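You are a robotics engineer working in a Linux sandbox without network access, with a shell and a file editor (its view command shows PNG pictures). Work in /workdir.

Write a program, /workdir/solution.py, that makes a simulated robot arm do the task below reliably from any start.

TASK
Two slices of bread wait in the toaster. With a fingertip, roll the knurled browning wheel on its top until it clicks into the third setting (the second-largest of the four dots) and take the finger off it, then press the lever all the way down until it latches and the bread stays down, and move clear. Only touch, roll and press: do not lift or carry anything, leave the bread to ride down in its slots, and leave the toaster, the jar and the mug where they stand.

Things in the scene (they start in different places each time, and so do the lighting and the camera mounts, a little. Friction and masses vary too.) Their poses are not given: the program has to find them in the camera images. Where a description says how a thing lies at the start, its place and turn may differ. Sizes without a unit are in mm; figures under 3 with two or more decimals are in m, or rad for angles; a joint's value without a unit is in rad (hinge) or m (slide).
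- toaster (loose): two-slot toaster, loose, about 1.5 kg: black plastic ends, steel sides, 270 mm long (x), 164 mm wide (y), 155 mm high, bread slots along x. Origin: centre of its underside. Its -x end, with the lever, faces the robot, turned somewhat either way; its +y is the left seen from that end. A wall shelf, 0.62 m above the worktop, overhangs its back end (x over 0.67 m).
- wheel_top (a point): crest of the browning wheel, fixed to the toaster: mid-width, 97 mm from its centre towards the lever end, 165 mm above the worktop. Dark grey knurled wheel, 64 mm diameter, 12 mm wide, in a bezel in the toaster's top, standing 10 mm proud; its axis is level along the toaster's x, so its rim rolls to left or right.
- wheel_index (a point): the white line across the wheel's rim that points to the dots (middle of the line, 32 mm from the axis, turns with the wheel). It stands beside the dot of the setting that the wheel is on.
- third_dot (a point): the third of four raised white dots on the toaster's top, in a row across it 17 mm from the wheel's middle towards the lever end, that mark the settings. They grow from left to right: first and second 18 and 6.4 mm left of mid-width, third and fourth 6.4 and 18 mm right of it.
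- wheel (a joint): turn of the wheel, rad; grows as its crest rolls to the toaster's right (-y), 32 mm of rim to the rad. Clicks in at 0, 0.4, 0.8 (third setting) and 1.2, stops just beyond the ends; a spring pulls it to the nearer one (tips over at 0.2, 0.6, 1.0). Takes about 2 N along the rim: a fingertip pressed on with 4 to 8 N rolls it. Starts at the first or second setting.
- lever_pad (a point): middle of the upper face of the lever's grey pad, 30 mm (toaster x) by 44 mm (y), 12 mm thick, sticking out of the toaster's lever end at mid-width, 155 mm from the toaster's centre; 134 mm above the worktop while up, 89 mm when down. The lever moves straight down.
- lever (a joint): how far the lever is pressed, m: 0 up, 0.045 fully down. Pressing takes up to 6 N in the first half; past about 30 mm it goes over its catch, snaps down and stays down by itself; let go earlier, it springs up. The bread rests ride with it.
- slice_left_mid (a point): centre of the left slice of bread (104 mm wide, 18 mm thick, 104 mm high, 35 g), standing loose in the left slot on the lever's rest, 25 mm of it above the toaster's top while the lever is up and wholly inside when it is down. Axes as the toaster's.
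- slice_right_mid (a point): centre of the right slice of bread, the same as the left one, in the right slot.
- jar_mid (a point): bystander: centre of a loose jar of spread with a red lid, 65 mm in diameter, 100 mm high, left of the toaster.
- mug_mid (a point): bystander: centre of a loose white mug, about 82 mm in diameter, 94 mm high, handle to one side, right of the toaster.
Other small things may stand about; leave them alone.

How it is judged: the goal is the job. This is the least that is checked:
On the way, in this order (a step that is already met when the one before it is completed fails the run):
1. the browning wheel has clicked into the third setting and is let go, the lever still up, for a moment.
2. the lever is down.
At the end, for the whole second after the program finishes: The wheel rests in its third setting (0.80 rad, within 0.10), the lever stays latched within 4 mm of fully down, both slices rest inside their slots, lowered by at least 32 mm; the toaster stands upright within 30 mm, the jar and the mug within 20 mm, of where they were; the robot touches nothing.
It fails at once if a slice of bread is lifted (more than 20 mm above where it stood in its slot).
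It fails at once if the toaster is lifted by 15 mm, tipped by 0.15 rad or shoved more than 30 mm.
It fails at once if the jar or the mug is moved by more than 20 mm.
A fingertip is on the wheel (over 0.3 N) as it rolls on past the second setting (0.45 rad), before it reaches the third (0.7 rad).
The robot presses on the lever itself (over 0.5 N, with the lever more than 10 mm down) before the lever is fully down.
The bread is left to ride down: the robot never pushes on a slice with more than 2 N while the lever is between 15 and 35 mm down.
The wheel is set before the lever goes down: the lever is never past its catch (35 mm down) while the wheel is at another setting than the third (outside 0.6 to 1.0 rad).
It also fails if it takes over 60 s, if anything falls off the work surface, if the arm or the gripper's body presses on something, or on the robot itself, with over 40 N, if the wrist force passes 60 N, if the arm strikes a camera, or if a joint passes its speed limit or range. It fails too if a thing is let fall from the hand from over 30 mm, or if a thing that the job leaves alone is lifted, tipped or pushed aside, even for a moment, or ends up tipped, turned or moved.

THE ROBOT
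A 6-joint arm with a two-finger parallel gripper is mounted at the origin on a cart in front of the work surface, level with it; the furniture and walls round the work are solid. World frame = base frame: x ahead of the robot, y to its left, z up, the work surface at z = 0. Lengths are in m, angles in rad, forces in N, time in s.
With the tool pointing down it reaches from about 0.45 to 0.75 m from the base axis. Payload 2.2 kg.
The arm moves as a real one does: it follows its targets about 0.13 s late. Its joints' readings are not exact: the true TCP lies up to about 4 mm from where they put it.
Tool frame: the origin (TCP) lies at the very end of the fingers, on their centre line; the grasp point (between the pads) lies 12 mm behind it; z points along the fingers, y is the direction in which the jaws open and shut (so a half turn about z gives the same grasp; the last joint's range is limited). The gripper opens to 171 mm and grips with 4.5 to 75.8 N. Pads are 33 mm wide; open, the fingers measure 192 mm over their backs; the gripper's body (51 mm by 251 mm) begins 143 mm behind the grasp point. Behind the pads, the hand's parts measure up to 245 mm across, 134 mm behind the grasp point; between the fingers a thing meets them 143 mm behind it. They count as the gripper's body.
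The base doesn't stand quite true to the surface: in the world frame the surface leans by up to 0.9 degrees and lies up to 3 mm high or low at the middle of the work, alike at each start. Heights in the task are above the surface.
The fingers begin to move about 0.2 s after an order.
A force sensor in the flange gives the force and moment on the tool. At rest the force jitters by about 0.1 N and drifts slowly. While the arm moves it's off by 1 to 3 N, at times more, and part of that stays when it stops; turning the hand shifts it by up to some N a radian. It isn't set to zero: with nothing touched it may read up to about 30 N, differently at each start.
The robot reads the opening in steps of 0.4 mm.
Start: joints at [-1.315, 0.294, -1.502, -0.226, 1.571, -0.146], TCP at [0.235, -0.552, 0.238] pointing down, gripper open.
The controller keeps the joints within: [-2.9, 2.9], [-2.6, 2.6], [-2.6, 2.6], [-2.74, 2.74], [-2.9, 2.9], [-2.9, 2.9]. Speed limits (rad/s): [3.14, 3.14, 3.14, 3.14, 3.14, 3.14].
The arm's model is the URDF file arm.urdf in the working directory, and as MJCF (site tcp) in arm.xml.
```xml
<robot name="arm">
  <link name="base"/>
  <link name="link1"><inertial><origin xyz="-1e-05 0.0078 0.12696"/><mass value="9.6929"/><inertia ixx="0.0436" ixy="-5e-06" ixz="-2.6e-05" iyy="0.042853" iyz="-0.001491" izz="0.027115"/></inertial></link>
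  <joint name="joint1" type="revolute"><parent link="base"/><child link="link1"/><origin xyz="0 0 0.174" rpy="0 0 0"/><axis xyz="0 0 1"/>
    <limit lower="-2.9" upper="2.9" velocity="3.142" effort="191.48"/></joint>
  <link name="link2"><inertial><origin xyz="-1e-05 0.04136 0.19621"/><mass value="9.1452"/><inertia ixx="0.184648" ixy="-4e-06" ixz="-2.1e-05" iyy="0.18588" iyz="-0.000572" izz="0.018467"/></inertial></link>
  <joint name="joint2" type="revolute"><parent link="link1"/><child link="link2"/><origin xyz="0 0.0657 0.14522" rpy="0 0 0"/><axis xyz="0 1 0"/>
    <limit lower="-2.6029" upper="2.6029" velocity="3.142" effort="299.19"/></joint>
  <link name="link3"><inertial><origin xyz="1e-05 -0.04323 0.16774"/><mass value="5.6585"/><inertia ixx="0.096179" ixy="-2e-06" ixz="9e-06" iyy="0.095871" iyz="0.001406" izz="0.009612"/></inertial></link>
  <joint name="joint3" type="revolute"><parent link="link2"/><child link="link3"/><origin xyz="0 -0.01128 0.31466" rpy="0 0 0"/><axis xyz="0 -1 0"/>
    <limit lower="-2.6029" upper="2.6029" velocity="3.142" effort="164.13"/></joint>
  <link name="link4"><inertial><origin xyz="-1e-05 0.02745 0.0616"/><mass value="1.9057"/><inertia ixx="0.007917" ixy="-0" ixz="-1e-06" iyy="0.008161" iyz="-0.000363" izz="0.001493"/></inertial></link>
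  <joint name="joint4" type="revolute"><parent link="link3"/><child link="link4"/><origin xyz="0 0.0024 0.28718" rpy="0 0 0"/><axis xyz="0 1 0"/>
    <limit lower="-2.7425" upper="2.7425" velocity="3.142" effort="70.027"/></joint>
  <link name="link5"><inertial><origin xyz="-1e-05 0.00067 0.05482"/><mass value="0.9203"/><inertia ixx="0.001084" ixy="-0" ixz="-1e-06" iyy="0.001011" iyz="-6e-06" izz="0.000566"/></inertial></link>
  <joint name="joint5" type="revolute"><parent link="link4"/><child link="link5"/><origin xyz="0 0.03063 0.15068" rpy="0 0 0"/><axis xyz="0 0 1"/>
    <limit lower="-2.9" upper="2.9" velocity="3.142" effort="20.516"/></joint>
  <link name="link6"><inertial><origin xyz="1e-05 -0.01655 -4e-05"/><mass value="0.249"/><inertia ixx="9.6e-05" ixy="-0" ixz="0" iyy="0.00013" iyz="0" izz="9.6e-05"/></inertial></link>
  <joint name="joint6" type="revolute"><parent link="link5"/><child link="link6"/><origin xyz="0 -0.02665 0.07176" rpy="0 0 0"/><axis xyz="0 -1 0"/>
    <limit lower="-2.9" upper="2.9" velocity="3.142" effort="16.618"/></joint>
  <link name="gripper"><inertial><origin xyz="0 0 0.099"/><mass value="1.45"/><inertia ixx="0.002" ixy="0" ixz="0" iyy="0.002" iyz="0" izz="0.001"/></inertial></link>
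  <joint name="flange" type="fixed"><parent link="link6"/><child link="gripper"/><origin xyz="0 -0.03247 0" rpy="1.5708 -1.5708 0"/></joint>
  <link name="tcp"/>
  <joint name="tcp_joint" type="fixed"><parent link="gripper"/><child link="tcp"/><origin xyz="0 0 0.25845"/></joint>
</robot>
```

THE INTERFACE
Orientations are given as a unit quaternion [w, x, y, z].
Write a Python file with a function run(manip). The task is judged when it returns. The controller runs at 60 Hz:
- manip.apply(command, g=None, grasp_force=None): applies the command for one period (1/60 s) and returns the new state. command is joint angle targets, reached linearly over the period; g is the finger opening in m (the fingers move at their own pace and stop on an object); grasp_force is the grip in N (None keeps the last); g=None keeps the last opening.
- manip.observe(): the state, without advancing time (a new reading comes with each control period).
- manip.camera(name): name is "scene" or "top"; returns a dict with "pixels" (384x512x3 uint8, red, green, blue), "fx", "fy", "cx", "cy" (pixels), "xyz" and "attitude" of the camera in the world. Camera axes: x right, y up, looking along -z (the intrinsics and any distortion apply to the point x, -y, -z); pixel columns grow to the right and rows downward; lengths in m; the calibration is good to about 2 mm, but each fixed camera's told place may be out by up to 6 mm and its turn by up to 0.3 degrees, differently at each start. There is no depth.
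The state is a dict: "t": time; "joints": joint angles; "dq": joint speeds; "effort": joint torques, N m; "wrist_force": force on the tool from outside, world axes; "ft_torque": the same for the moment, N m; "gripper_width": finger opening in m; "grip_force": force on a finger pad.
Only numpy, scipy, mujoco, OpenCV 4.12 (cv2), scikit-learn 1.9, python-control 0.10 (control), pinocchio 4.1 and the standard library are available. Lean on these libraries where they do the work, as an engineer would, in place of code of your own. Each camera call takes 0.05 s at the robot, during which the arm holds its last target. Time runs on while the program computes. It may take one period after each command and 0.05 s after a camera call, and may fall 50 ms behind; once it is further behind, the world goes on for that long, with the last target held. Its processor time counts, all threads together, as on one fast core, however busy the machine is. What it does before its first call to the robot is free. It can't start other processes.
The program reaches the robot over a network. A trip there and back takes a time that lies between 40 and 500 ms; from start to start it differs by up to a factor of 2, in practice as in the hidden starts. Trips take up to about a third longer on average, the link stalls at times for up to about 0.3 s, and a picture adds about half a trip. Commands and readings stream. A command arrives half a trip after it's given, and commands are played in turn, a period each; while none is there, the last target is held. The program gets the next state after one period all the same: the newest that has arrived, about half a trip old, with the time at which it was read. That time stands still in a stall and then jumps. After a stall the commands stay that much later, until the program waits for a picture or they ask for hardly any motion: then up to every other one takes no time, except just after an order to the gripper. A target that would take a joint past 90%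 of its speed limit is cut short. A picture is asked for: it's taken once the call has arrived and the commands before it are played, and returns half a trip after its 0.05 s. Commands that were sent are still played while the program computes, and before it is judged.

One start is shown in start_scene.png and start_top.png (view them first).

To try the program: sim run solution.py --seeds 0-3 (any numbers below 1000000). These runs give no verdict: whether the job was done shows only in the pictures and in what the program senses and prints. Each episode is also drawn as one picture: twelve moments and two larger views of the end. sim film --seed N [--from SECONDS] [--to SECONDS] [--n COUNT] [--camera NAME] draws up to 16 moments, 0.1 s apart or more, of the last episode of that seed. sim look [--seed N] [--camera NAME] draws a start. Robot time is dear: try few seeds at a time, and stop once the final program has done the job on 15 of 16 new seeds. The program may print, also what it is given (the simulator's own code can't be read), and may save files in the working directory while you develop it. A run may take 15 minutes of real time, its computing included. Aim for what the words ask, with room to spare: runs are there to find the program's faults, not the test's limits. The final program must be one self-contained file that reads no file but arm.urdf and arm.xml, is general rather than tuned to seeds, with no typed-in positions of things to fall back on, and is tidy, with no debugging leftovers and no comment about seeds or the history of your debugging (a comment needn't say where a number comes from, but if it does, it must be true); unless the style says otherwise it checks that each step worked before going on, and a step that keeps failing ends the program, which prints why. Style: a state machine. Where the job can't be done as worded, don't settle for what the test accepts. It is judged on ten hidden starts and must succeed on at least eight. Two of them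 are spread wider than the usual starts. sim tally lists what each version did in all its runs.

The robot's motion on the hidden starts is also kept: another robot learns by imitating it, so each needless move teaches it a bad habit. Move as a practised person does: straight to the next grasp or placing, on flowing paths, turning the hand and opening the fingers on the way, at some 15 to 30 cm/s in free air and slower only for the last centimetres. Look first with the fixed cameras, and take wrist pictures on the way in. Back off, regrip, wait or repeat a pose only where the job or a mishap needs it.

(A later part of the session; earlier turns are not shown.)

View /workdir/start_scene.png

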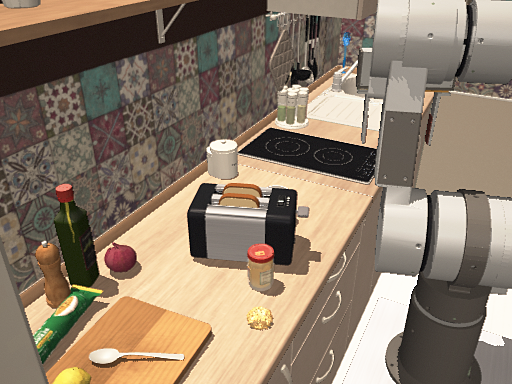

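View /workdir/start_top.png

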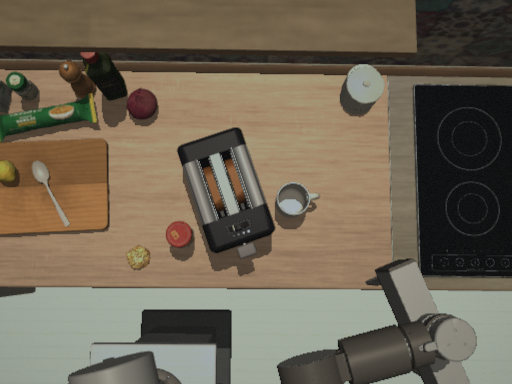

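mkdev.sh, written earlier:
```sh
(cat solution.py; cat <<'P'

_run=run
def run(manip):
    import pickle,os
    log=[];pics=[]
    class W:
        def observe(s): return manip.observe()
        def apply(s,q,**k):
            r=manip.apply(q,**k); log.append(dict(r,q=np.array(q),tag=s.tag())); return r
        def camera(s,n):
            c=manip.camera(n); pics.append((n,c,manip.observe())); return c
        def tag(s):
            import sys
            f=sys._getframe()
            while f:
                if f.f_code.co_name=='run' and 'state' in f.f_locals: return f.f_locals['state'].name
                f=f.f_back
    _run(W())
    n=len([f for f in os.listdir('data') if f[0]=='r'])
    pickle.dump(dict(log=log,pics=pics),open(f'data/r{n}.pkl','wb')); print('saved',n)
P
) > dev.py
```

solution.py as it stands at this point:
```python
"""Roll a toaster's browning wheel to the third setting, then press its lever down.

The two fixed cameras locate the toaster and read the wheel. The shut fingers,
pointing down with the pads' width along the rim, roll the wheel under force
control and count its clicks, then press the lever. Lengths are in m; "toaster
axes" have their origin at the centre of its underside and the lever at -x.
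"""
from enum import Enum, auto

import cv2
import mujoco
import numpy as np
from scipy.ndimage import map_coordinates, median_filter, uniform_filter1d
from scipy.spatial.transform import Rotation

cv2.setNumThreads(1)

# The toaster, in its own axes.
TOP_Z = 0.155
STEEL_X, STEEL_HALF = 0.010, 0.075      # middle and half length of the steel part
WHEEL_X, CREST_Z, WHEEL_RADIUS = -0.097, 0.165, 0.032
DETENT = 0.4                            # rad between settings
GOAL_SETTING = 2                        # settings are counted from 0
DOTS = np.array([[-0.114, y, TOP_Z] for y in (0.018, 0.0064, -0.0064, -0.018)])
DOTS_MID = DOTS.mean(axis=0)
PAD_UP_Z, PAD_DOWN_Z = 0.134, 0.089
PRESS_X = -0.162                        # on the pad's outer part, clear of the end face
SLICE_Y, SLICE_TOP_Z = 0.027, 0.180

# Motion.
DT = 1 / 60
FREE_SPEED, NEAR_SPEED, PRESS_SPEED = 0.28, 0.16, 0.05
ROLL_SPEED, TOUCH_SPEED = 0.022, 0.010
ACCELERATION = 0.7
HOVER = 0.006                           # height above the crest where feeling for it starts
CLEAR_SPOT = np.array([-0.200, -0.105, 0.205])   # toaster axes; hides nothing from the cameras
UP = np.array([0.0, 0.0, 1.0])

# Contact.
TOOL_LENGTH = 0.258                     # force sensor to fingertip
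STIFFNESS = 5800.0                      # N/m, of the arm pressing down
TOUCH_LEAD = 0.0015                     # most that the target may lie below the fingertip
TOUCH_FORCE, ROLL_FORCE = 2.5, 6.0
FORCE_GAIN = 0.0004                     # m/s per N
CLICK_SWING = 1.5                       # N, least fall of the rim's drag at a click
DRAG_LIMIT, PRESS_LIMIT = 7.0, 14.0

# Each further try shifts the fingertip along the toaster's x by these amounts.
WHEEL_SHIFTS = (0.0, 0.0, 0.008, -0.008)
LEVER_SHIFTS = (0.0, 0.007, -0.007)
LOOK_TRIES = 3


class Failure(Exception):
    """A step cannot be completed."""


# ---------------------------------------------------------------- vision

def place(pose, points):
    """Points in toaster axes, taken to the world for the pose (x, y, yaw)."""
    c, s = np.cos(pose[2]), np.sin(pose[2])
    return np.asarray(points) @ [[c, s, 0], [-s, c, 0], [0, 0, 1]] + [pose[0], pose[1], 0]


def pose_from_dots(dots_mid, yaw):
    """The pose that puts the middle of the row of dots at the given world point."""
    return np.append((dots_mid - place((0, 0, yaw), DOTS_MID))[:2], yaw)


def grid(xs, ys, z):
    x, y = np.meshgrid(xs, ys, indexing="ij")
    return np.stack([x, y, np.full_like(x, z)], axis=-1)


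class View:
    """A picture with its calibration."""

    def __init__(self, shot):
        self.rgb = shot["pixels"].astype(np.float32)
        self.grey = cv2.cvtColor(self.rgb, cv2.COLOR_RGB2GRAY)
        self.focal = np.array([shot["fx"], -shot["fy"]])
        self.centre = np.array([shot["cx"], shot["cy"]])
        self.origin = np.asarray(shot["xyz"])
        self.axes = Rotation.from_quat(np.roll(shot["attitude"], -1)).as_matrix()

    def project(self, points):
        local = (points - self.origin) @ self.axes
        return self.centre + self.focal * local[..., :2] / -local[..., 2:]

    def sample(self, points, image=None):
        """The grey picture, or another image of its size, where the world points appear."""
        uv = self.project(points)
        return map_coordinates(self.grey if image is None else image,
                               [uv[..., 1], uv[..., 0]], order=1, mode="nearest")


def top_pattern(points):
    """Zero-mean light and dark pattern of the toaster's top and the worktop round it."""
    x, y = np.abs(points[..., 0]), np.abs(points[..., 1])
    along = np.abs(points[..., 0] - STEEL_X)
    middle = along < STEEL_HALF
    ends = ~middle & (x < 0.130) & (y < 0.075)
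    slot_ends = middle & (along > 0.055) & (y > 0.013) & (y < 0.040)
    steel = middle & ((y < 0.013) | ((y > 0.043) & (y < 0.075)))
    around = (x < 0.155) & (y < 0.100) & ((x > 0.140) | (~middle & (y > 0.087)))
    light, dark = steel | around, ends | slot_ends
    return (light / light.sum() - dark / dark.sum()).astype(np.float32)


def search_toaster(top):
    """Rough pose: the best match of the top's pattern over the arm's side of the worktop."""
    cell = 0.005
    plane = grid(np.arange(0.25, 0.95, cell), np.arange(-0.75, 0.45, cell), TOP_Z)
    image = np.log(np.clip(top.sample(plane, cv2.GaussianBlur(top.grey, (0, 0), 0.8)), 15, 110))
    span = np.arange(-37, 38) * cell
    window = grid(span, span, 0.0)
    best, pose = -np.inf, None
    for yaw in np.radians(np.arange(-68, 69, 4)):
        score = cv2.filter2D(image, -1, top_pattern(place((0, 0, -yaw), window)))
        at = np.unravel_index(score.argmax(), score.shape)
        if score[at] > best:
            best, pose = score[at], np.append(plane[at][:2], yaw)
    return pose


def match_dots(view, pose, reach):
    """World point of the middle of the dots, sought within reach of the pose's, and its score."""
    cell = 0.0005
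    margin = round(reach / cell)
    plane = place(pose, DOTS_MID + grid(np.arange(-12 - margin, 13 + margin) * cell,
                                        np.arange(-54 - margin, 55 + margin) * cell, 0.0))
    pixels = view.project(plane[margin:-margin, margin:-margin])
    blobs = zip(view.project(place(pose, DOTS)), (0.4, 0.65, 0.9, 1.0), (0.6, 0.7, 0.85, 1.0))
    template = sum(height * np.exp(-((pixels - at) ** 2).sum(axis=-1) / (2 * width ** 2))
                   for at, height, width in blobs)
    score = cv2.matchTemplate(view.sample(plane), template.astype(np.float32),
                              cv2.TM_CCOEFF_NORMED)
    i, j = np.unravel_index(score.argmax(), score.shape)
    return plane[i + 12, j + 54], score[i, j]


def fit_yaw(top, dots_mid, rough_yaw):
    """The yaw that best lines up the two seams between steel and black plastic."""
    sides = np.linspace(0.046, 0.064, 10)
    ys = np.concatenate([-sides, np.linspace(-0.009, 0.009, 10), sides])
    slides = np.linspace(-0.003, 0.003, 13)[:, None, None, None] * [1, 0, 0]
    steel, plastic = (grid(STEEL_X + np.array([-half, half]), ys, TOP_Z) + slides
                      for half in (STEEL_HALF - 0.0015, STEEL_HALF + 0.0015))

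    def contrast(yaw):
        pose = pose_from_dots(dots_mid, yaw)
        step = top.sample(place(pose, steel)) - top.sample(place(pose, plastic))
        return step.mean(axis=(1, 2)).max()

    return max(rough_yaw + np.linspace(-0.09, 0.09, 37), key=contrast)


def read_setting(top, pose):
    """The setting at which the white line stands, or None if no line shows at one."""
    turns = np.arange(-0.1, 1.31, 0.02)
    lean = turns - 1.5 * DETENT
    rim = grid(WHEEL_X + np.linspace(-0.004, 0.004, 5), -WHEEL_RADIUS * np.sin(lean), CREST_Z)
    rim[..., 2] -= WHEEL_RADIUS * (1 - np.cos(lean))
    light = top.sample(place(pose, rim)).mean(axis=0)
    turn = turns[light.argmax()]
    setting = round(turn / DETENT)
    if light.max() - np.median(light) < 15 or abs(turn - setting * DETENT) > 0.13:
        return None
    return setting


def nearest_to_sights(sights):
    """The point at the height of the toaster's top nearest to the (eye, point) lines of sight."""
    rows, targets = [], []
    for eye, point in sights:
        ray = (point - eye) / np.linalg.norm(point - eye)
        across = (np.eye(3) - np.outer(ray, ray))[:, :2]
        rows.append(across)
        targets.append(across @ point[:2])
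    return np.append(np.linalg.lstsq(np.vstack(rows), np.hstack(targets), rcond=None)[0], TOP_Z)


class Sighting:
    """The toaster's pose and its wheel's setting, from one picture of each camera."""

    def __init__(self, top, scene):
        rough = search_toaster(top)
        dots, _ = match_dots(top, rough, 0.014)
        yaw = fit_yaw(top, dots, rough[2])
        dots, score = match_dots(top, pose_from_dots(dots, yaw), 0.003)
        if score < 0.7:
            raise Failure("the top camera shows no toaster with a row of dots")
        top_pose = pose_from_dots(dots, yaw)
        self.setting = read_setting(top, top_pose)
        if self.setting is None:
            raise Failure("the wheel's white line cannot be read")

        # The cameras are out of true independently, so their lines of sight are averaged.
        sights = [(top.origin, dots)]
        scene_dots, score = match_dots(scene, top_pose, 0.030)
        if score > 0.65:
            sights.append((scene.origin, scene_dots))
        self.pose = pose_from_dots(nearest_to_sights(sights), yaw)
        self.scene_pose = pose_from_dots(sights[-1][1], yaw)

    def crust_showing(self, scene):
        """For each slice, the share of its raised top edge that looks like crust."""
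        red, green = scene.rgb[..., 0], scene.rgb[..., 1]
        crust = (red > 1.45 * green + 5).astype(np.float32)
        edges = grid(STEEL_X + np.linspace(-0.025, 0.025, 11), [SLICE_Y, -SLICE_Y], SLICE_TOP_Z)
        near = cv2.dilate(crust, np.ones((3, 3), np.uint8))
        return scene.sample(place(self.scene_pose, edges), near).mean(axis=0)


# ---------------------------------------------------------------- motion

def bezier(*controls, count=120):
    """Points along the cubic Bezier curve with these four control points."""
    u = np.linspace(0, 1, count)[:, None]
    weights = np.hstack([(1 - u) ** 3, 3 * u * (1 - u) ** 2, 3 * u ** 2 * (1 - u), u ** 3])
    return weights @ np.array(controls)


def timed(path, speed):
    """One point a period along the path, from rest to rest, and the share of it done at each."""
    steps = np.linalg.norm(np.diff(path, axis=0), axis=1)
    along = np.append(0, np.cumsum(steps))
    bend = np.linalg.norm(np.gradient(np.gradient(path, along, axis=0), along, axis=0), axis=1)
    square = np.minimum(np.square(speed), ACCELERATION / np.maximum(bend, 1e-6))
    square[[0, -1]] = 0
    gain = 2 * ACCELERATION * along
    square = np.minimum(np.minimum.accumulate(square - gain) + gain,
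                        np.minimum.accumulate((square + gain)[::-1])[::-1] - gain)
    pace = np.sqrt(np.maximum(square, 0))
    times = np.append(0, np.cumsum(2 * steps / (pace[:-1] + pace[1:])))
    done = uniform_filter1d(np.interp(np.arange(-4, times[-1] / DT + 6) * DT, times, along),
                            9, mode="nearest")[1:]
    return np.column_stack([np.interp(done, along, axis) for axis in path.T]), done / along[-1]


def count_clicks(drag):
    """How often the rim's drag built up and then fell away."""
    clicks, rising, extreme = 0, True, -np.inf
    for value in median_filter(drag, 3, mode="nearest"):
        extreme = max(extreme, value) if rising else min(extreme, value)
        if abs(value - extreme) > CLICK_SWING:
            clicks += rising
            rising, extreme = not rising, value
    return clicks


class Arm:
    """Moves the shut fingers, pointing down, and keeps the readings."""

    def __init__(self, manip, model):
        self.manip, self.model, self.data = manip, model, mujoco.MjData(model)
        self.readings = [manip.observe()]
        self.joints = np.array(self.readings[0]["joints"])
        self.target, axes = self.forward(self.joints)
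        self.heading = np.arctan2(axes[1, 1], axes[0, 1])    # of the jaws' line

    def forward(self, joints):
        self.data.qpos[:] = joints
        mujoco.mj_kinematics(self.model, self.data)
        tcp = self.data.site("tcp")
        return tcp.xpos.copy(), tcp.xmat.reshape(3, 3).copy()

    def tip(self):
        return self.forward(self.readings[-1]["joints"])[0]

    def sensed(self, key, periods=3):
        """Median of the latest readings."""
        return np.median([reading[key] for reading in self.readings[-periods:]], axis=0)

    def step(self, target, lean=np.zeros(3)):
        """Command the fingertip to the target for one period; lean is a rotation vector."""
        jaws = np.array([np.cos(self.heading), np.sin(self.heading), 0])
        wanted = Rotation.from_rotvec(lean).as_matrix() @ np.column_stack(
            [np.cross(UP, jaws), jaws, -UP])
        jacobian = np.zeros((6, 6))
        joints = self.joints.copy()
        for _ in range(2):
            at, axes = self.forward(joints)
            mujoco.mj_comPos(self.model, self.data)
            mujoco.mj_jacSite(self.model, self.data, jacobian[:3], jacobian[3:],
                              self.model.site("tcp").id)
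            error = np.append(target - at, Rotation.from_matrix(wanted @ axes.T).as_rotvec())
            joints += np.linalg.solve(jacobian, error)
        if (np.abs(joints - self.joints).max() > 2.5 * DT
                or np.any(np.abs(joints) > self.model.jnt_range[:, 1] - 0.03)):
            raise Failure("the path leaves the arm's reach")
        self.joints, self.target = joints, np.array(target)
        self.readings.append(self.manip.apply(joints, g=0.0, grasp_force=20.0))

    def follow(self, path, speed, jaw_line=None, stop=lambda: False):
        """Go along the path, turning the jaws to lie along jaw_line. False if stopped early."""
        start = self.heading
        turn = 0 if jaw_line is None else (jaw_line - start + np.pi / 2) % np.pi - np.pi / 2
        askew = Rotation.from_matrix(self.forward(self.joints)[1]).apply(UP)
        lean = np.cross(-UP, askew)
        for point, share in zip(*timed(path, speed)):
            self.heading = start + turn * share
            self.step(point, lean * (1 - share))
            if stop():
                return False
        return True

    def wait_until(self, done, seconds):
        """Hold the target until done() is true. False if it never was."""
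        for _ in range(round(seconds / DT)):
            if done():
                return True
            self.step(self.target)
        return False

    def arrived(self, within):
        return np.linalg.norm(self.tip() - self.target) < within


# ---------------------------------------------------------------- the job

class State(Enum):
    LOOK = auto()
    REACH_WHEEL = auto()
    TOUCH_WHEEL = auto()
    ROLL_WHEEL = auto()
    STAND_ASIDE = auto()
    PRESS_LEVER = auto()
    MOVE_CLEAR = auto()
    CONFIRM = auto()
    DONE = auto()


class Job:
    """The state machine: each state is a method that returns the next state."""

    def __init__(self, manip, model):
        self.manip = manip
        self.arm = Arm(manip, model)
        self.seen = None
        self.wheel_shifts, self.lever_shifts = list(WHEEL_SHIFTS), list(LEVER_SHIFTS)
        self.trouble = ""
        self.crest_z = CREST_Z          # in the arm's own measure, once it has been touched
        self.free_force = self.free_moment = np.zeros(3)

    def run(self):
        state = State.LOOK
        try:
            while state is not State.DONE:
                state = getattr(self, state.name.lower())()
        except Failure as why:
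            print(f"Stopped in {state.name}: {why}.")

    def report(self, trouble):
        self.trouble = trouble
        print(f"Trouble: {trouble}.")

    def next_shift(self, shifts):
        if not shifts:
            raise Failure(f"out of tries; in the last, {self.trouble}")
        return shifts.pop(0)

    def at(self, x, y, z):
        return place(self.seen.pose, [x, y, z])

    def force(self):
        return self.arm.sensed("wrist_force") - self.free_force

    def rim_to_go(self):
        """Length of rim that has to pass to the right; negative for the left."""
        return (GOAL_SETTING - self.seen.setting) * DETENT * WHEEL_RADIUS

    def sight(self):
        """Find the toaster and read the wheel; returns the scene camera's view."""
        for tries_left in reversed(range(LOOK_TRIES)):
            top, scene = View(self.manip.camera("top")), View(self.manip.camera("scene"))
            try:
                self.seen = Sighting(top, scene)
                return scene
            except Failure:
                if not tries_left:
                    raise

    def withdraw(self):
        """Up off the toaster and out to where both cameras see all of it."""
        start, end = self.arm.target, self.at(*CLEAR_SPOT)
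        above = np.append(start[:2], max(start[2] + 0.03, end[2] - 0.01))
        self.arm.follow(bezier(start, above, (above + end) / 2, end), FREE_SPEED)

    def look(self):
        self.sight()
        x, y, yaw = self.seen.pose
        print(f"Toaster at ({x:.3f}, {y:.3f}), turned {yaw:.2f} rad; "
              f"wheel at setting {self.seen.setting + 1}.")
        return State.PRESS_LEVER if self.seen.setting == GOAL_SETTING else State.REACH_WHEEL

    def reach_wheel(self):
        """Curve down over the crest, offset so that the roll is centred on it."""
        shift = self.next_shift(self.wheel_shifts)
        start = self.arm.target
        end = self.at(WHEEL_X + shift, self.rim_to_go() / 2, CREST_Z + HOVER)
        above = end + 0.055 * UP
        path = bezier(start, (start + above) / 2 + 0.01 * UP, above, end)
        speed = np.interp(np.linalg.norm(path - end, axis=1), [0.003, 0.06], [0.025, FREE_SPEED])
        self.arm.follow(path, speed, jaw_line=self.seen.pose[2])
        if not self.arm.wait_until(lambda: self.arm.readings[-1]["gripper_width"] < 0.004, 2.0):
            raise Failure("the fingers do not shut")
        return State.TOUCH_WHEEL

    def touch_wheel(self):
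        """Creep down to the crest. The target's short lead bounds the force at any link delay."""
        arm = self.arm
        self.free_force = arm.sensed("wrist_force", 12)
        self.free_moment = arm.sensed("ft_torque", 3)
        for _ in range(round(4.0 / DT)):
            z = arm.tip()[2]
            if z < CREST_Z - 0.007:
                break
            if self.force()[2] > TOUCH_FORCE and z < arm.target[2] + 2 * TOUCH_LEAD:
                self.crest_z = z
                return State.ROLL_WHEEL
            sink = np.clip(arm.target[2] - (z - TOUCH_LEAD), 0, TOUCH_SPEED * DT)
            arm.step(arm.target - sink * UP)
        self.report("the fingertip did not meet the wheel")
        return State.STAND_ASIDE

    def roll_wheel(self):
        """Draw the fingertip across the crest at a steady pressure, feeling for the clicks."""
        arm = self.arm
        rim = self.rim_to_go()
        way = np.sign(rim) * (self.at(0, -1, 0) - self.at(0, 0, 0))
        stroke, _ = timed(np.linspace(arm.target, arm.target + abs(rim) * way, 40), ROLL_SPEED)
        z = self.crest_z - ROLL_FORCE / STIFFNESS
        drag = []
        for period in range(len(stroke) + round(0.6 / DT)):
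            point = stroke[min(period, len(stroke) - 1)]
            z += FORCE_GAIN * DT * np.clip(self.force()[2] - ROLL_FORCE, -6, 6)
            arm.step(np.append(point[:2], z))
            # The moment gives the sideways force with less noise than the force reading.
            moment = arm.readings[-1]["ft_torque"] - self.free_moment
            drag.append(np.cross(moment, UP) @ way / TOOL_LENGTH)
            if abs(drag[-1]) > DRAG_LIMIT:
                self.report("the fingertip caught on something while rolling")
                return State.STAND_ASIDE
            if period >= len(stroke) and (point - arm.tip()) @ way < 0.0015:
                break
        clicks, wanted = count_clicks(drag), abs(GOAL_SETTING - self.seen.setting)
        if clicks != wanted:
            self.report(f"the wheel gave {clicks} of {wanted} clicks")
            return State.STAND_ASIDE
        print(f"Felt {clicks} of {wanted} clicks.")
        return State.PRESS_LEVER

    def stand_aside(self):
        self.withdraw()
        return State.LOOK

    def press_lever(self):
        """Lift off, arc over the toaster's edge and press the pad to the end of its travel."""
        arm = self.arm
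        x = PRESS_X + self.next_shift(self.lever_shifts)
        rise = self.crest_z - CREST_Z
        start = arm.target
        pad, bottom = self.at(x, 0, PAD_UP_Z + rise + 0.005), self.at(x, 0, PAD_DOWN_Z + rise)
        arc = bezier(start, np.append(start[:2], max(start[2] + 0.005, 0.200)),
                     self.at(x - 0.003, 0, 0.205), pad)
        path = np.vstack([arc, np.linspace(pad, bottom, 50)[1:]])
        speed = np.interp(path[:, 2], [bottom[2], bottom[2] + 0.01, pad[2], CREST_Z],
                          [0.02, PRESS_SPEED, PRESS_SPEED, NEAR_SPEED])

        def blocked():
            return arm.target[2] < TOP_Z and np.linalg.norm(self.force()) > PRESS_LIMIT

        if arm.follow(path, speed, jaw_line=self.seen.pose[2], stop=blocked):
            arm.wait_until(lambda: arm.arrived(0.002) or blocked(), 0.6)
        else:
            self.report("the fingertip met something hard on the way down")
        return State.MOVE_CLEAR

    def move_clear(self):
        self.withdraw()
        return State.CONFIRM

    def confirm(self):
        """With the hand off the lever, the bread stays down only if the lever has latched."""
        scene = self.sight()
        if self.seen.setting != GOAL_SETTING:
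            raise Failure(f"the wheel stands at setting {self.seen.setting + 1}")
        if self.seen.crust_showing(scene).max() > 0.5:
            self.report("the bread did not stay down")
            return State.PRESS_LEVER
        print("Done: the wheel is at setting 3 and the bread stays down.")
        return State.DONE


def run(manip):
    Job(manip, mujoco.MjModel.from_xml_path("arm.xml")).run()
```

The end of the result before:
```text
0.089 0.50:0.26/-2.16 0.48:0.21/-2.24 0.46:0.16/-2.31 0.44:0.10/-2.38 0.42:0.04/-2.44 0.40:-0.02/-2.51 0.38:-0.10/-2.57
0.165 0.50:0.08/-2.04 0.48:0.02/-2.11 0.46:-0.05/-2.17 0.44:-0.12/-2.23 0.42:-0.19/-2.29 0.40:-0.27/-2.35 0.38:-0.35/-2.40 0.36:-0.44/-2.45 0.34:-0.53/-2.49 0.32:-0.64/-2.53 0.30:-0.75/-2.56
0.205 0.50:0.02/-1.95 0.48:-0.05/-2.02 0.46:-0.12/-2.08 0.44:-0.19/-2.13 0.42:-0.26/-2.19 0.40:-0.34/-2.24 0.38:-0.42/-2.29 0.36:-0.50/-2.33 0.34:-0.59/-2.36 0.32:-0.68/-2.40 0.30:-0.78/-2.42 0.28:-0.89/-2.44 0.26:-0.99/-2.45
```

```bash
cd /workdir; python - <<'E'
s=open('solution.py').read()
def R(a,b):
    global s
    assert s.count(a)==1,a
    s=s.replace(a,b)
R("ROLL_SPEED, TOUCH_SPEED = 0.022, 0.010","ROLL_SPEED, TOUCH_SPEED = 0.022, 0.008")
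R("HOVER = 0.006 ","HOVER = 0.005 ")
R("CLEAR_SPOT = np.array([-0.200, -0.105, 0.205])   # toaster axes; hides nothing from the cameras\n",
"""CLEAR_SPOT = (-0.200, -0.110, 0.205)    # toaster axes, as the top camera sees the hand
HAND_Z = 0.45                           # height of the gripper's body at the clear spot
UPRIGHT_RADIUS = 0.40                   # nearer the base, the elbow cannot fold enough at the lever
WRIST_HEIGHT = 0.32                     # above the fingertip
""")
R("STIFFNESS = 5800.0                      # N/m, of the arm pressing down","STIFFNESS = 8000.0                      # N/m, roughly, of the arm pressing down")
R("TOUCH_LEAD = 0.0015 ","TOUCH_LEAD = 0.0018 ")
R("TOUCH_FORCE, ROLL_FORCE = 2.5, 6.0","TOUCH_EASE = 0.08                       # s in which the target closes on that lead\nTOUCH_FORCE, ROLL_FORCE = 2.0, 6.0")
R("sink = np.clip(arm.target[2] - (z - TOUCH_LEAD), 0, TOUCH_SPEED * DT)\n            arm.step(arm.target - sink * UP)",
  "speed = np.clip((arm.target[2] - z + TOUCH_LEAD) / TOUCH_EASE, 0, TOUCH_SPEED)\n            arm.step(arm.target - speed * DT * UP)")
R("    # of the jaws' line\n","    # of the jaws' line\n        self.lean = np.cross(-UP, axes[:, 2])                # rotation vector from upright\n")
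R("def step(self, target, lean=np.zeros(3)):","def step(self, target):")
R("for one period; lean is a rotation vector.","for one period.")
R("Rotation.from_rotvec(lean)","Rotation.from_rotvec(self.lean)")
a=s.index("    def follow("); b=s.index("    def wait_until")
s=s[:a]+'''    def follow(self, path, speed, jaw_line=None, lean=(0, 0, 0), stop=lambda: False):
        """Go along the path, turning the hand to jaw_line and lean. False if stopped early."""
        heading, first_lean = self.heading, self.lean
        turn = 0 if jaw_line is None else (jaw_line - heading + np.pi / 2) % np.pi - np.pi / 2
        for point, share in zip(*timed(path, speed)):
            self.heading = heading + turn * share
            self.lean = first_lean + (lean - first_lean) * share
            self.step(point)
            if stop():
                return False
        return True

'''+s[b:]
R('''    def __init__(self, top, scene):
        rough = search_toaster(top)
''','''    def __init__(self, top, scene, earlier=None):
        rough = earlier.top_pose if earlier else search_toaster(top)
''')
R("""        top_pose = pose_from_dots(dots, yaw)
        self.setting = read_setting(top, top_pose)""","""        self.top_pose, self.top_eye = pose_from_dots(dots, yaw), top.origin
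        self.setting = read_setting(top, self.top_pose)""")
R("match_dots(scene, top_pose, 0.030)","match_dots(scene, self.top_pose, 0.030)")
R("dots, _ = match_dots(top, rough, 0.014)","dots, _ = match_dots(top, rough, 0.020)")
R("self.seen = Sighting(top, scene)","self.seen = Sighting(top, scene, self.seen)")
R("""        start, end = self.arm.target, self.at(*CLEAR_SPOT)
""","""        start, end, eye = self.arm.target, self.at(*CLEAR_SPOT), self.seen.top_eye
        end[:2] += (eye - end)[:2] * (HAND_Z - TOP_Z) / (eye[2] - TOP_Z)
""")
R("""
        def blocked():""","""        radius = np.hypot(*bottom[:2])
        lean = np.cross(UP, bottom) / radius * max(UPRIGHT_RADIUS - radius, 0) / WRIST_HEIGHT

        def blocked():""")
R("if arm.follow(path, speed, jaw_line=self.seen.pose[2], stop=blocked):","if arm.follow(path, speed, self.seen.pose[2], lean, stop=blocked):")
open('solution.py','w').write(s)
E
cat > /tmp/dry.py <<'E'
import sys,io,contextlib,types; sys.path.insert(0,'/workdir')
from solution import *
m=mujoco.MjModel.from_xml_path('arm.xml')
class Fake:
    def __init__(s): s.q=np.array([-1.315,.294,-1.512,-.22,1.571,-.146]); s.Q=[]; s.d=mujoco.MjData(m); s.P=[]
    def observe(s):
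        s.d.qpos[:]=s.q; mujoco.mj_kinematics(m,s.d); z=s.d.site_xpos[0][2]; s.P.append(s.d.site_xpos[0].copy())
        return dict(joints=s.q,wrist_force=np.array([0,0,np.clip((.164-z)*8000,0,6)]),ft_torque=np.zeros(3),gripper_width=0)
    def apply(s,q,**k): s.q=q; s.Q.append(q); return s.observe()
for x in (.48,.52,.6,.72):
  for y in (.02,-.2,-.42):
    for yaw in (-.85,0,.7):
        f=Fake(); j=Job(f,m); j.seen=types.SimpleNamespace(pose=np.array([x,y,yaw]),setting=0,top_eye=np.array([.377,-.225,1.42]))
        try:
            with contextlib.redirect_stdout(io.StringIO()):
                for n in 'reach_wheel touch_wheel roll_wheel press_lever move_clear press_lever move_clear reach_wheel'.split(): getattr(j,n)()
            r='ok'
        except Failure as e: r=f'{n} {e}'
        Q=np.array(f.Q); print(x,y,yaw,'r=%.3f'%np.hypot(*j.at(PRESS_X,0,0)[:2]),'rmin %.2f'%np.hypot(*np.array(f.P)[:,:2].T).min(),r,Q[:,2].min().round(2),abs(Q[:,5]).max().round(2),(abs(np.diff(Q,axis=0)).max()*60).round(2))
E
python /tmp/dry.py
```

```text
0.48 0.02 -0.85 r=0.399 rmin 0.29 ok -2.51 2.56 1.3
0.48 0.02 0 r=0.319 rmin 0.31 ok -2.42 1.43 0.96
0.48 0.02 0.7 r=0.366 rmin 0.37 ok -2.48 0.57 0.98
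0.48 -0.2 -0.85 r=0.381 rmin 0.33 ok -2.5 1.99 1.35
0.48 -0.2 0 r=0.376 rmin 0.38 ok -2.49 0.91 1.1
0.48 -0.2 0.7 r=0.468 rmin 0.47 ok -2.28 0.15 1.1
0.48 -0.42 -0.85 r=0.478 rmin 0.43 ok -2.25 1.59 1.64
0.48 -0.42 0 r=0.527 rmin 0.53 ok -2.07 0.6 1.0
0.48 -0.42 0.7 r=0.634 rmin 0.59 ok -1.63 0.24 0.86
0.52 0.02 -0.85 r=0.437 rmin 0.32 ok -2.39 2.55 1.2
0.52 0.02 0 r=0.359 rmin 0.35 ok -2.47 1.44 1.01
0.52 0.02 0.7 r=0.405 rmin 0.40 ok -2.49 0.6 1.2
0.52 -0.2 -0.85 r=0.420 rmin 0.35 ok -2.44 2.02 1.29
0.52 -0.2 0 r=0.410 rmin 0.41 ok -2.48 0.96 1.24
0.52 -0.2 0.7 r=0.500 rmin 0.50 ok -2.17 0.18 1.04
0.52 -0.42 -0.85 r=0.510 rmin 0.45 ok -2.13 1.64 1.54
0.52 -0.42 0 r=0.552 rmin 0.55 ok -1.97 0.65 0.94
0.52 -0.42 0.7 r=0.657 rmin 0.59 ok -1.52 0.19 0.84
0.6 0.02 -0.85 r=0.513 rmin 0.38 ok -2.28 2.53 1.11
0.6 0.02 0 r=0.438 rmin 0.41 ok -2.38 1.46 1.1
0.6 0.02 0.7 r=0.484 rmin 0.47 ok -2.23 0.64 1.01
0.6 -0.2 -0.85 r=0.499 rmin 0.41 ok -2.21 2.09 1.19
0.6 -0.2 0 r=0.482 rmin 0.48 ok -2.23 1.05 1.04
0.6 -0.2 0.7 r=0.565 rmin 0.55 ok -1.92 0.27 0.93
0.6 -0.42 -0.85 r=0.576 rmin 0.50 ok -1.96 1.73 1.37
0.6 -0.42 0 r=0.607 rmin 0.59 ok -1.74 0.75 0.83
0.6 -0.42 0.7 r=0.708 rmin 0.59 ok -1.51 0.15 0.79
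0.72 0.02 -0.85 r=0.629 rmin 0.48 ok -2.03 2.51 1.08
0.72 0.02 0 r=0.558 rmin 0.50 ok -1.95 1.48 0.77
0.72 0.02 0.7 r=0.602 rmin 0.52 ok -1.8 0.68 0.78
0.72 -0.2 -0.85 r=0.618 rmin 0.50 ok -1.96 2.15 1.07
0.72 -0.2 0 r=0.593 rmin 0.56 ok -1.8 1.14 0.77
0.72 -0.2 0.7 r=0.669 rmin 0.58 ok -1.58 0.37 0.79
0.72 -0.42 -0.85 r=0.682 rmin 0.57 ok -1.7 1.84 1.38
0.72 -0.42 0 r=0.698 rmin 0.59 ok -1.51 0.87 0.99
0.72 -0.42 0.7 r=0.794 rmin 0.59 roll_wheel the path leaves the arm's reach -1.51 0.15 2.43
```

```bash
cd /workdir; python - <<'E'
s=open('solution.py').read()
def R(a,b):
    global s
    assert s.count(a)==1,a
    s=s.replace(a,b)
R("WRIST_HEIGHT = 0.32                     # above the fingertip","LEAN_LEVER = 0.40                       # m of reach gained by leaning the hand, per rad\nFINGERS_HALF = 0.012                    # half the thickness of the shut fingers")
R("(0.0, 0.0, 0.008, -0.008)","(0.0, 0.008, -0.008, 0.0)")
a=s.index("        x = PRESS_X + self.next_shift"); b=s.index("        arc = bezier(")
s=s[:a]+'''        outward = self.at(PRESS_X, 0, 0)
        radius = np.linalg.norm(outward)
        tilt = max(UPRIGHT_RADIUS - radius, 0) / LEAN_LEVER
        lean = tilt * np.cross(UP, outward) / radius
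        # Leaning fingers come nearer the toaster's edge, and touch with their corner.
        x = PRESS_X + self.next_shift(self.lever_shifts) - tilt * (TOP_Z - PAD_DOWN_Z) / 2
        rise = self.crest_z - CREST_Z + tilt * FINGERS_HALF
        start = arm.target
        pad, bottom = self.at(x, 0, PAD_UP_Z + rise + 0.005), self.at(x, 0, PAD_DOWN_Z + rise)
'''+s[b:]
R("""        radius = np.hypot(*bottom[:2])
        lean = np.cross(UP, bottom) / radius * max(UPRIGHT_RADIUS - radius, 0) / WRIST_HEIGHT
""","")
open('solution.py','w').write(s)
E
python /tmp/dry.py | awk '{print $4,$7,$8}' | sort | head -6; sh mkdev.sh
(cat dev.py; echo "WHEEL_SHIFTS=(0.026,0.); LEVER_SHIFTS=(-0.026,0.); UPRIGHT_RADIUS=0.48") > fault.py; sim run fault.py --seeds 8
for e in "0.008,0.011" "-0.008,-0.011"; do (cat dev.py; echo "Job.at=lambda s,x,y,z: place(s.seen.pose,np.array([x,y,z])+[$e,0])") > fault.py; sim run fault.py --seeds 0; done; python /tmp/pl.py 3 4 5
```

View /tmp/m.png

```text
r=0.319 ok -2.49
r=0.359 ok -2.5
r=0.366 ok -2.5
r=0.376 ok -2.51
r=0.381 ok -2.51
r=0.399 ok -2.51
seed 8: ran (20.39 s, 0.07 s of it while the program computed)
  peaks (forces smoothed over 0.04 s; joint_speed as a share of its limit): {'wrist_N': 10.29, 'joint_speed': 0.24}
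  printed:
    Toaster at (0.579, -0.086), turned 0.17 rad; wheel at setting 2.
    Trouble: the fingertip did not meet the wheel.
    Toaster at (0.579, -0.086), turned 0.17 rad; wheel at setting 2.
    Felt 1 of 1 clicks.
    Trouble: the bread did not stay down.
    Done: the wheel is at setting 3 and the bread stays down.
    saved 3
seed 8 drawn, picture: /workdir/pics/film_7_8.png
1 run
seed 0: ran (14.76 s, 0.07 s of it while the program computed)
  peaks (forces smoothed over 0.04 s; joint_speed as a share of its limit): {'wrist_N': 15.7, 'joint_speed': 0.26}
  printed:
    Toaster at (0.639, -0.268), turned 0.08 rad; wheel at setting 1.
    Trouble: the fingertip caught on something while rolling.
    Toaster at (0.639, -0.268), turned 0.08 rad; wheel at setting 2.
    Felt 1 of 1 clicks.
    Done: the wheel is at setting 3 and the bread stays down.
    saved 4
seed 0 drawn, picture: /workdir/pics/film_8_0.png
1 run
seed 0: ran (10.34 s, 0.07 s of it while the program computed)
  peaks (forces smoothed over 0.04 s; joint_speed as a share of its limit): {'wrist_N': 9.61, 'joint_speed': 0.27}
  printed:
    Toaster at (0.639, -0.268), turned 0.08 rad; wheel at setting 1.
    Felt 2 of 2 clicks.
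    Done: the wheel is at setting 3 and the bread stays down.
    saved 5
seed 0 drawn, picture: /workdir/pics/film_9_0.png
1 run
3 crest 164.5 roll y [ 6.  -5.4] zmin 90.0 scene-fused [ 3.3 -2.3] Fz roll 2.8 9.6
4 crest 162.1 roll y [23.6  5.8] zmin 88.2 scene-fused [-8.2  6.7] Fz roll 2.4 26.0
5 crest 163.9 roll y [  1.3 -22.4] zmin 88.3 scene-fused [-8.2  6.7] Fz roll 1.6 8.6
```

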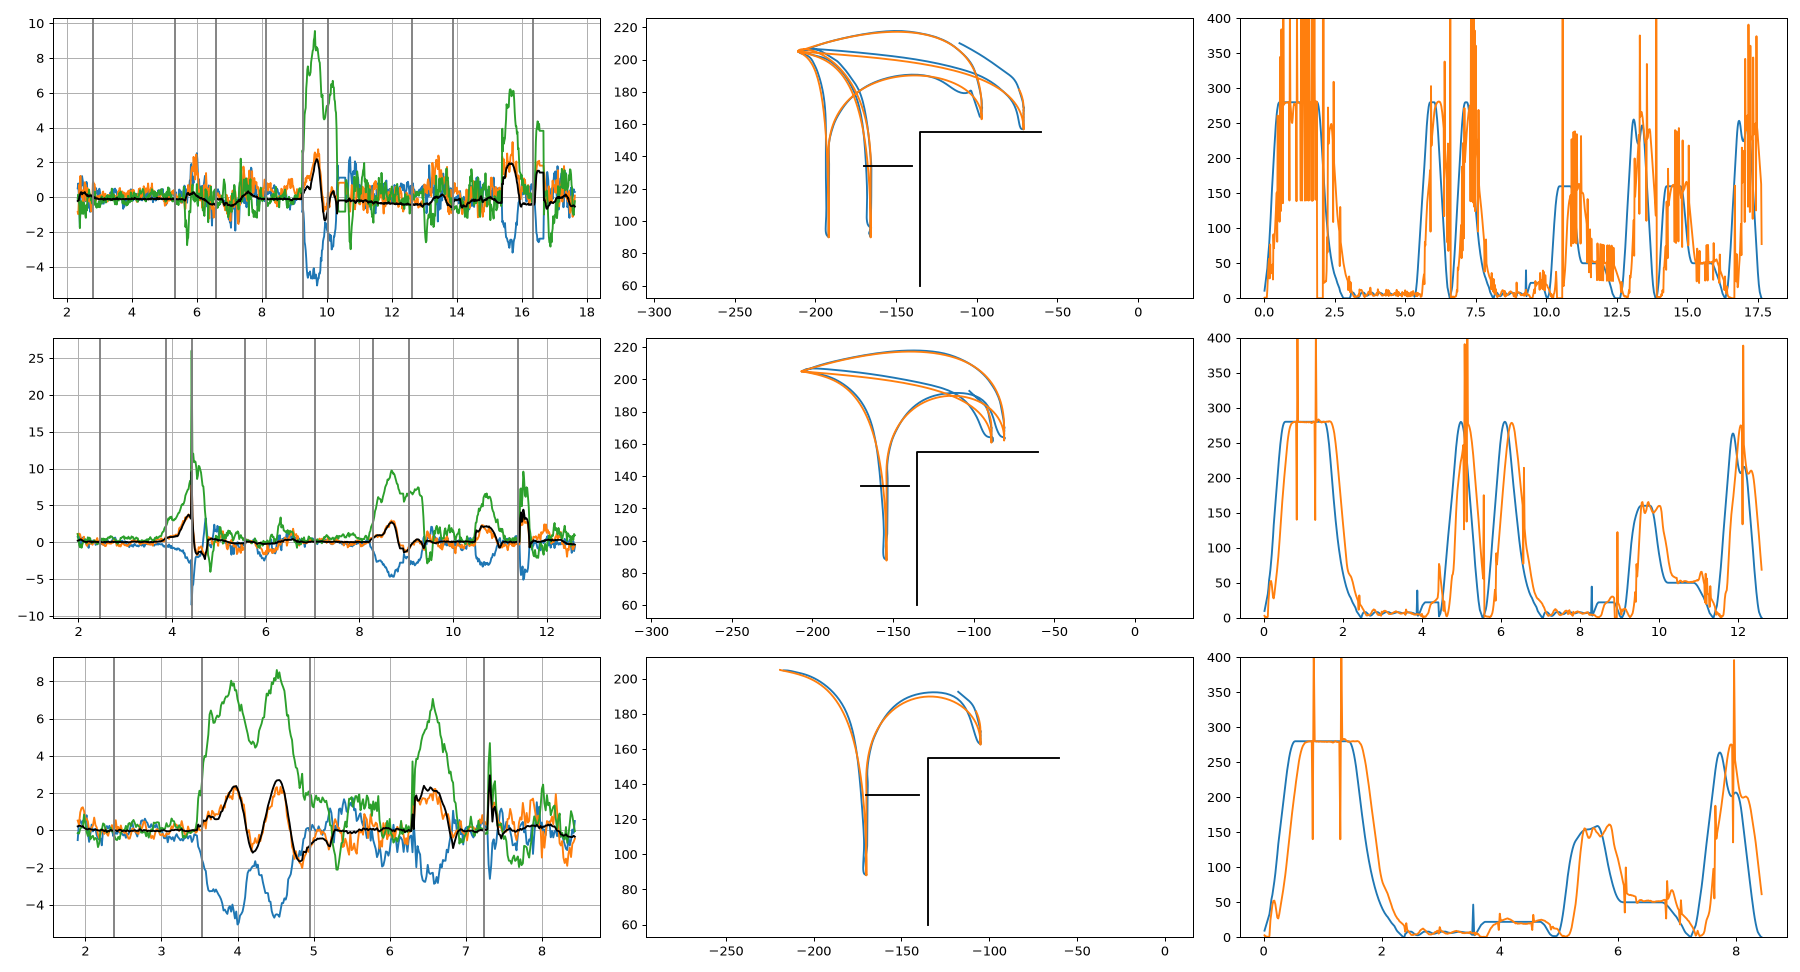

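```bash
cd /workdir; python - <<'E'
s=open('solution.py').read()
def R(a,b):
    global s
    assert s.count(a)==1,a
    s=s.replace(a,b)
R('"""Curve down over the crest, offset so that the roll is centred on it."""','"""Curve down over the crest, offset so that the pads\' width covers the whole roll."""')
R("""        end = self.at(WHEEL_X + shift, self.rim_to_go() / 2, CREST_Z + HOVER)
""","""        rim = self.rim_to_go()
        end = self.at(WHEEL_X + shift, rim / 2 - np.sign(rim) * ROLL_BIAS, CREST_Z + HOVER)
""")
R("CLICK_SWING =","ROLL_BIAS = 0.002                       # running off the crest is gentler than climbing on\nCLICK_SWING =")
open('solution.py','w').write(s)
E
sed -n '/^class State/,$p' solution.py; sim run solution.py --seeds 100-107
```

```text
class State(Enum):
    LOOK = auto()
    REACH_WHEEL = auto()
    TOUCH_WHEEL = auto()
    ROLL_WHEEL = auto()
    STAND_ASIDE = auto()
    PRESS_LEVER = auto()
    MOVE_CLEAR = auto()
    CONFIRM = auto()
    DONE = auto()


class Job:
    """The state machine: each state is a method that returns the next state."""

    def __init__(self, manip, model):
        self.manip = manip
        self.arm = Arm(manip, model)
        self.seen = None
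        self.wheel_shifts, self.lever_shifts = list(WHEEL_SHIFTS), list(LEVER_SHIFTS)
        self.trouble = ""
        self.crest_z = CREST_Z          # in the arm's own measure, once it has been touched
        self.free_force = self.free_moment = np.zeros(3)

    def run(self):
        state = State.LOOK
        try:
            while state is not State.DONE:
                state = getattr(self, state.name.lower())()
        except Failure as why:
            print(f"Stopped in {state.name}: {why}.")

    def report(self, trouble):
        self.trouble = trouble
        print(f"Trouble: {trouble}.")

    def next_shift(self, shifts):
        if not shifts:
            raise Failure(f"out of tries; in the last, {self.trouble}")
        return shifts.pop(0)

    def at(self, x, y, z):
        return place(self.seen.pose, [x, y, z])

    def force(self):
        return self.arm.sensed("wrist_force") - self.free_force

    def rim_to_go(self):
        """Length of rim that has to pass to the right; negative for the left."""
        return (GOAL_SETTING - self.seen.setting) * DETENT * WHEEL_RADIUS

    def sight(self):
        """Find the toaster and read the wheel; returns the scene camera's view."""
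        for tries_left in reversed(range(LOOK_TRIES)):
            top, scene = View(self.manip.camera("top")), View(self.manip.camera("scene"))
            try:
                self.seen = Sighting(top, scene, self.seen)
                return scene
            except Failure:
                if not tries_left:
                    raise

    def withdraw(self):
        """Up off the toaster and out to where both cameras see all of it."""
        start, end, eye = self.arm.target, self.at(*CLEAR_SPOT), self.seen.top_eye
        end[:2] += (eye - end)[:2] * (HAND_Z - TOP_Z) / (eye[2] - TOP_Z)
        above = np.append(start[:2], max(start[2] + 0.03, end[2] - 0.01))
        self.arm.follow(bezier(start, above, (above + end) / 2, end), FREE_SPEED)

    def look(self):
        self.sight()
        x, y, yaw = self.seen.pose
        print(f"Toaster at ({x:.3f}, {y:.3f}), turned {yaw:.2f} rad; "
              f"wheel at setting {self.seen.setting + 1}.")
        return State.PRESS_LEVER if self.seen.setting == GOAL_SETTING else State.REACH_WHEEL

    def reach_wheel(self):
        """Curve down over the crest, offset so that the pads' width covers the whole roll."""
        shift = self.next_shift(self.wheel_shifts)
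        start = self.arm.target
        rim = self.rim_to_go()
        end = self.at(WHEEL_X + shift, rim / 2 - np.sign(rim) * ROLL_BIAS, CREST_Z + HOVER)
        above = end + 0.055 * UP
        path = bezier(start, (start + above) / 2 + 0.01 * UP, above, end)
        speed = np.interp(np.linalg.norm(path - end, axis=1), [0.003, 0.06], [0.025, FREE_SPEED])
        self.arm.follow(path, speed, jaw_line=self.seen.pose[2])
        if not self.arm.wait_until(lambda: self.arm.readings[-1]["gripper_width"] < 0.004, 2.0):
            raise Failure("the fingers do not shut")
        return State.TOUCH_WHEEL

    def touch_wheel(self):
        """Creep down to the crest. The target's short lead bounds the force at any link delay."""
        arm = self.arm
        self.free_force = arm.sensed("wrist_force", 12)
        self.free_moment = arm.sensed("ft_torque", 3)
        for _ in range(round(4.0 / DT)):
            z = arm.tip()[2]
            if z < CREST_Z - 0.007:
                break
            if self.force()[2] > TOUCH_FORCE and z < arm.target[2] + 2 * TOUCH_LEAD:
                self.crest_z = z
                return State.ROLL_WHEEL
            speed = np.clip((arm.target[2] - z + TOUCH_LEAD) / TOUCH_EASE, 0, TOUCH_SPEED)
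            arm.step(arm.target - speed * DT * UP)
        self.report("the fingertip did not meet the wheel")
        return State.STAND_ASIDE

    def roll_wheel(self):
        """Draw the fingertip across the crest at a steady pressure, feeling for the clicks."""
        arm = self.arm
        rim = self.rim_to_go()
        way = np.sign(rim) * (self.at(0, -1, 0) - self.at(0, 0, 0))
        stroke, _ = timed(np.linspace(arm.target, arm.target + abs(rim) * way, 40), ROLL_SPEED)
        z = self.crest_z - ROLL_FORCE / STIFFNESS
        drag = []
        for period in range(len(stroke) + round(0.6 / DT)):
            point = stroke[min(period, len(stroke) - 1)]
            z += FORCE_GAIN * DT * np.clip(self.force()[2] - ROLL_FORCE, -6, 6)
            arm.step(np.append(point[:2], z))
            # The moment gives the sideways force with less noise than the force reading.
            moment = arm.readings[-1]["ft_torque"] - self.free_moment
            drag.append(np.cross(moment, UP) @ way / TOOL_LENGTH)
            if abs(drag[-1]) > DRAG_LIMIT:
                self.report("the fingertip caught on something while rolling")
                return State.STAND_ASIDE
            if period >= len(stroke) and (point - arm.tip()) @ way < 0.0015:
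                break
        clicks, wanted = count_clicks(drag), abs(GOAL_SETTING - self.seen.setting)
        if clicks != wanted:
            self.report(f"the wheel gave {clicks} of {wanted} clicks")
            return State.STAND_ASIDE
        print(f"Felt {clicks} of {wanted} clicks.")
        return State.PRESS_LEVER

    def stand_aside(self):
        self.withdraw()
        return State.LOOK

    def press_lever(self):
        """Lift off, arc over the toaster's edge and press the pad to the end of its travel."""
        arm = self.arm
        outward = self.at(PRESS_X, 0, 0)
        radius = np.linalg.norm(outward)
        tilt = max(UPRIGHT_RADIUS - radius, 0) / LEAN_LEVER
        lean = tilt * np.cross(UP, outward) / radius
        # Leaning fingers come nearer the toaster's edge, and touch with their corner.
        x = PRESS_X + self.next_shift(self.lever_shifts) - tilt * (TOP_Z - PAD_DOWN_Z) / 2
        rise = self.crest_z - CREST_Z + tilt * FINGERS_HALF
        start = arm.target
        pad, bottom = self.at(x, 0, PAD_UP_Z + rise + 0.005), self.at(x, 0, PAD_DOWN_Z + rise)
        arc = bezier(start, np.append(start[:2], max(start[2] + 0.005, 0.200)),
                     self.at(x - 0.003, 0, 0.205), pad)
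        path = np.vstack([arc, np.linspace(pad, bottom, 50)[1:]])
        speed = np.interp(path[:, 2], [bottom[2], bottom[2] + 0.01, pad[2], CREST_Z],
                          [0.02, PRESS_SPEED, PRESS_SPEED, NEAR_SPEED])

        def blocked():
            return arm.target[2] < TOP_Z and np.linalg.norm(self.force()) > PRESS_LIMIT

        if arm.follow(path, speed, self.seen.pose[2], lean, stop=blocked):
            arm.wait_until(lambda: arm.arrived(0.002) or blocked(), 0.6)
        else:
            self.report("the fingertip met something hard on the way down")
        return State.MOVE_CLEAR

    def move_clear(self):
        self.withdraw()
        return State.CONFIRM

    def confirm(self):
        """With the hand off the lever, the bread stays down only if the lever has latched."""
        scene = self.sight()
        if self.seen.setting != GOAL_SETTING:
            raise Failure(f"the wheel stands at setting {self.seen.setting + 1}")
        if self.seen.crust_showing(scene).max() > 0.5:
            self.report("the bread did not stay down")
            return State.PRESS_LEVER
        print("Done: the wheel is at setting 3 and the bread stays down.")
        return State.DONE


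def run(manip):
    Job(manip, mujoco.MjModel.from_xml_path("arm.xml")).run()
seed 100: ran (2.22 s)
  peaks (forces smoothed over 0.04 s; joint_speed as a share of its limit): {'wrist_N': 0.11, 'joint_speed': 0.0}
  printed:
    Stopped in LOOK: the top camera shows no toaster with a row of dots.
seed 101: ran (2.09 s)
  peaks (forces smoothed over 0.04 s; joint_speed as a share of its limit): {'wrist_N': 0.11, 'joint_speed': 0.0}
  printed:
    Stopped in LOOK: the wheel's white line cannot be read.
seed 102: ran (10.3 s)
  peaks (forces smoothed over 0.04 s; joint_speed as a share of its limit): {'wrist_N': 13.46, 'joint_speed': 0.29}
  printed:
    Toaster at (0.658, -0.167), turned -0.36 rad; wheel at setting 2.
    Felt 1 of 1 clicks.
    Done: the wheel is at setting 3 and the bread stays down.
seed 103: ran (10.35 s)
  peaks (forces smoothed over 0.04 s; joint_speed as a share of its limit): {'wrist_N': 11.06, 'joint_speed': 0.33}
  printed:
    Toaster at (0.542, -0.271), turned -0.14 rad; wheel at setting 1.
    Felt 2 of 2 clicks.
    Done: the wheel is at setting 3 and the bread stays down.
seed 104: ran (10.37 s)
  peaks (forces smoothed over 0.04 s; joint_speed as a share of its limit): {'wrist_N': 14.41, 'joint_speed': 0.34}
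  printed:
    Toaster at (0.575, -0.116), turned -0.20 rad; wheel at setting 2.
    Felt 1 of 1 clicks.
    Done: the wheel is at setting 3 and the bread stays down.
seed 105: ran (10.18 s)
  peaks (forces smoothed over 0.04 s; joint_speed as a share of its limit): {'wrist_N': 9.67, 'joint_speed': 0.32}
  printed:
    Toaster at (0.583, -0.174), turned 0.06 rad; wheel at setting 2.
    Felt 1 of 1 clicks.
    Done: the wheel is at setting 3 and the bread stays down.
seed 106: ran (11.65 s)
  peaks (forces smoothed over 0.04 s; joint_speed as a share of its limit): {'wrist_N': 10.4, 'joint_speed': 0.29}
  printed:
    Toaster at (0.622, -0.197), turned -0.19 rad; wheel at setting 1.
    Felt 2 of 2 clicks.
    Done: the wheel is at setting 3 and the bread stays down.
seed 107: ran (10.59 s)
  peaks (forces smoothed over 0.04 s; joint_speed as a share of its limit): {'wrist_N': 9.96, 'joint_speed': 0.33}
  printed:
    Toaster at (0.530, -0.258), turned 0.06 rad; wheel at setting 1.
    Felt 2 of 2 clicks.
    Done: the wheel is at setting 3 and the bread stays down.
seed 102 drawn, picture: /workdir/pics/film_17_102.png
seed 103 drawn, picture: /workdir/pics/film_17_103.png
seed 104 drawn, picture: /workdir/pics/film_17_104.png
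seed 105 drawn, picture: /workdir/pics/film_17_105.png
seed 106 drawn, picture: /workdir/pics/film_17_106.png
seed 107 drawn, picture: /workdir/pics/film_17_107.png
8 run
```

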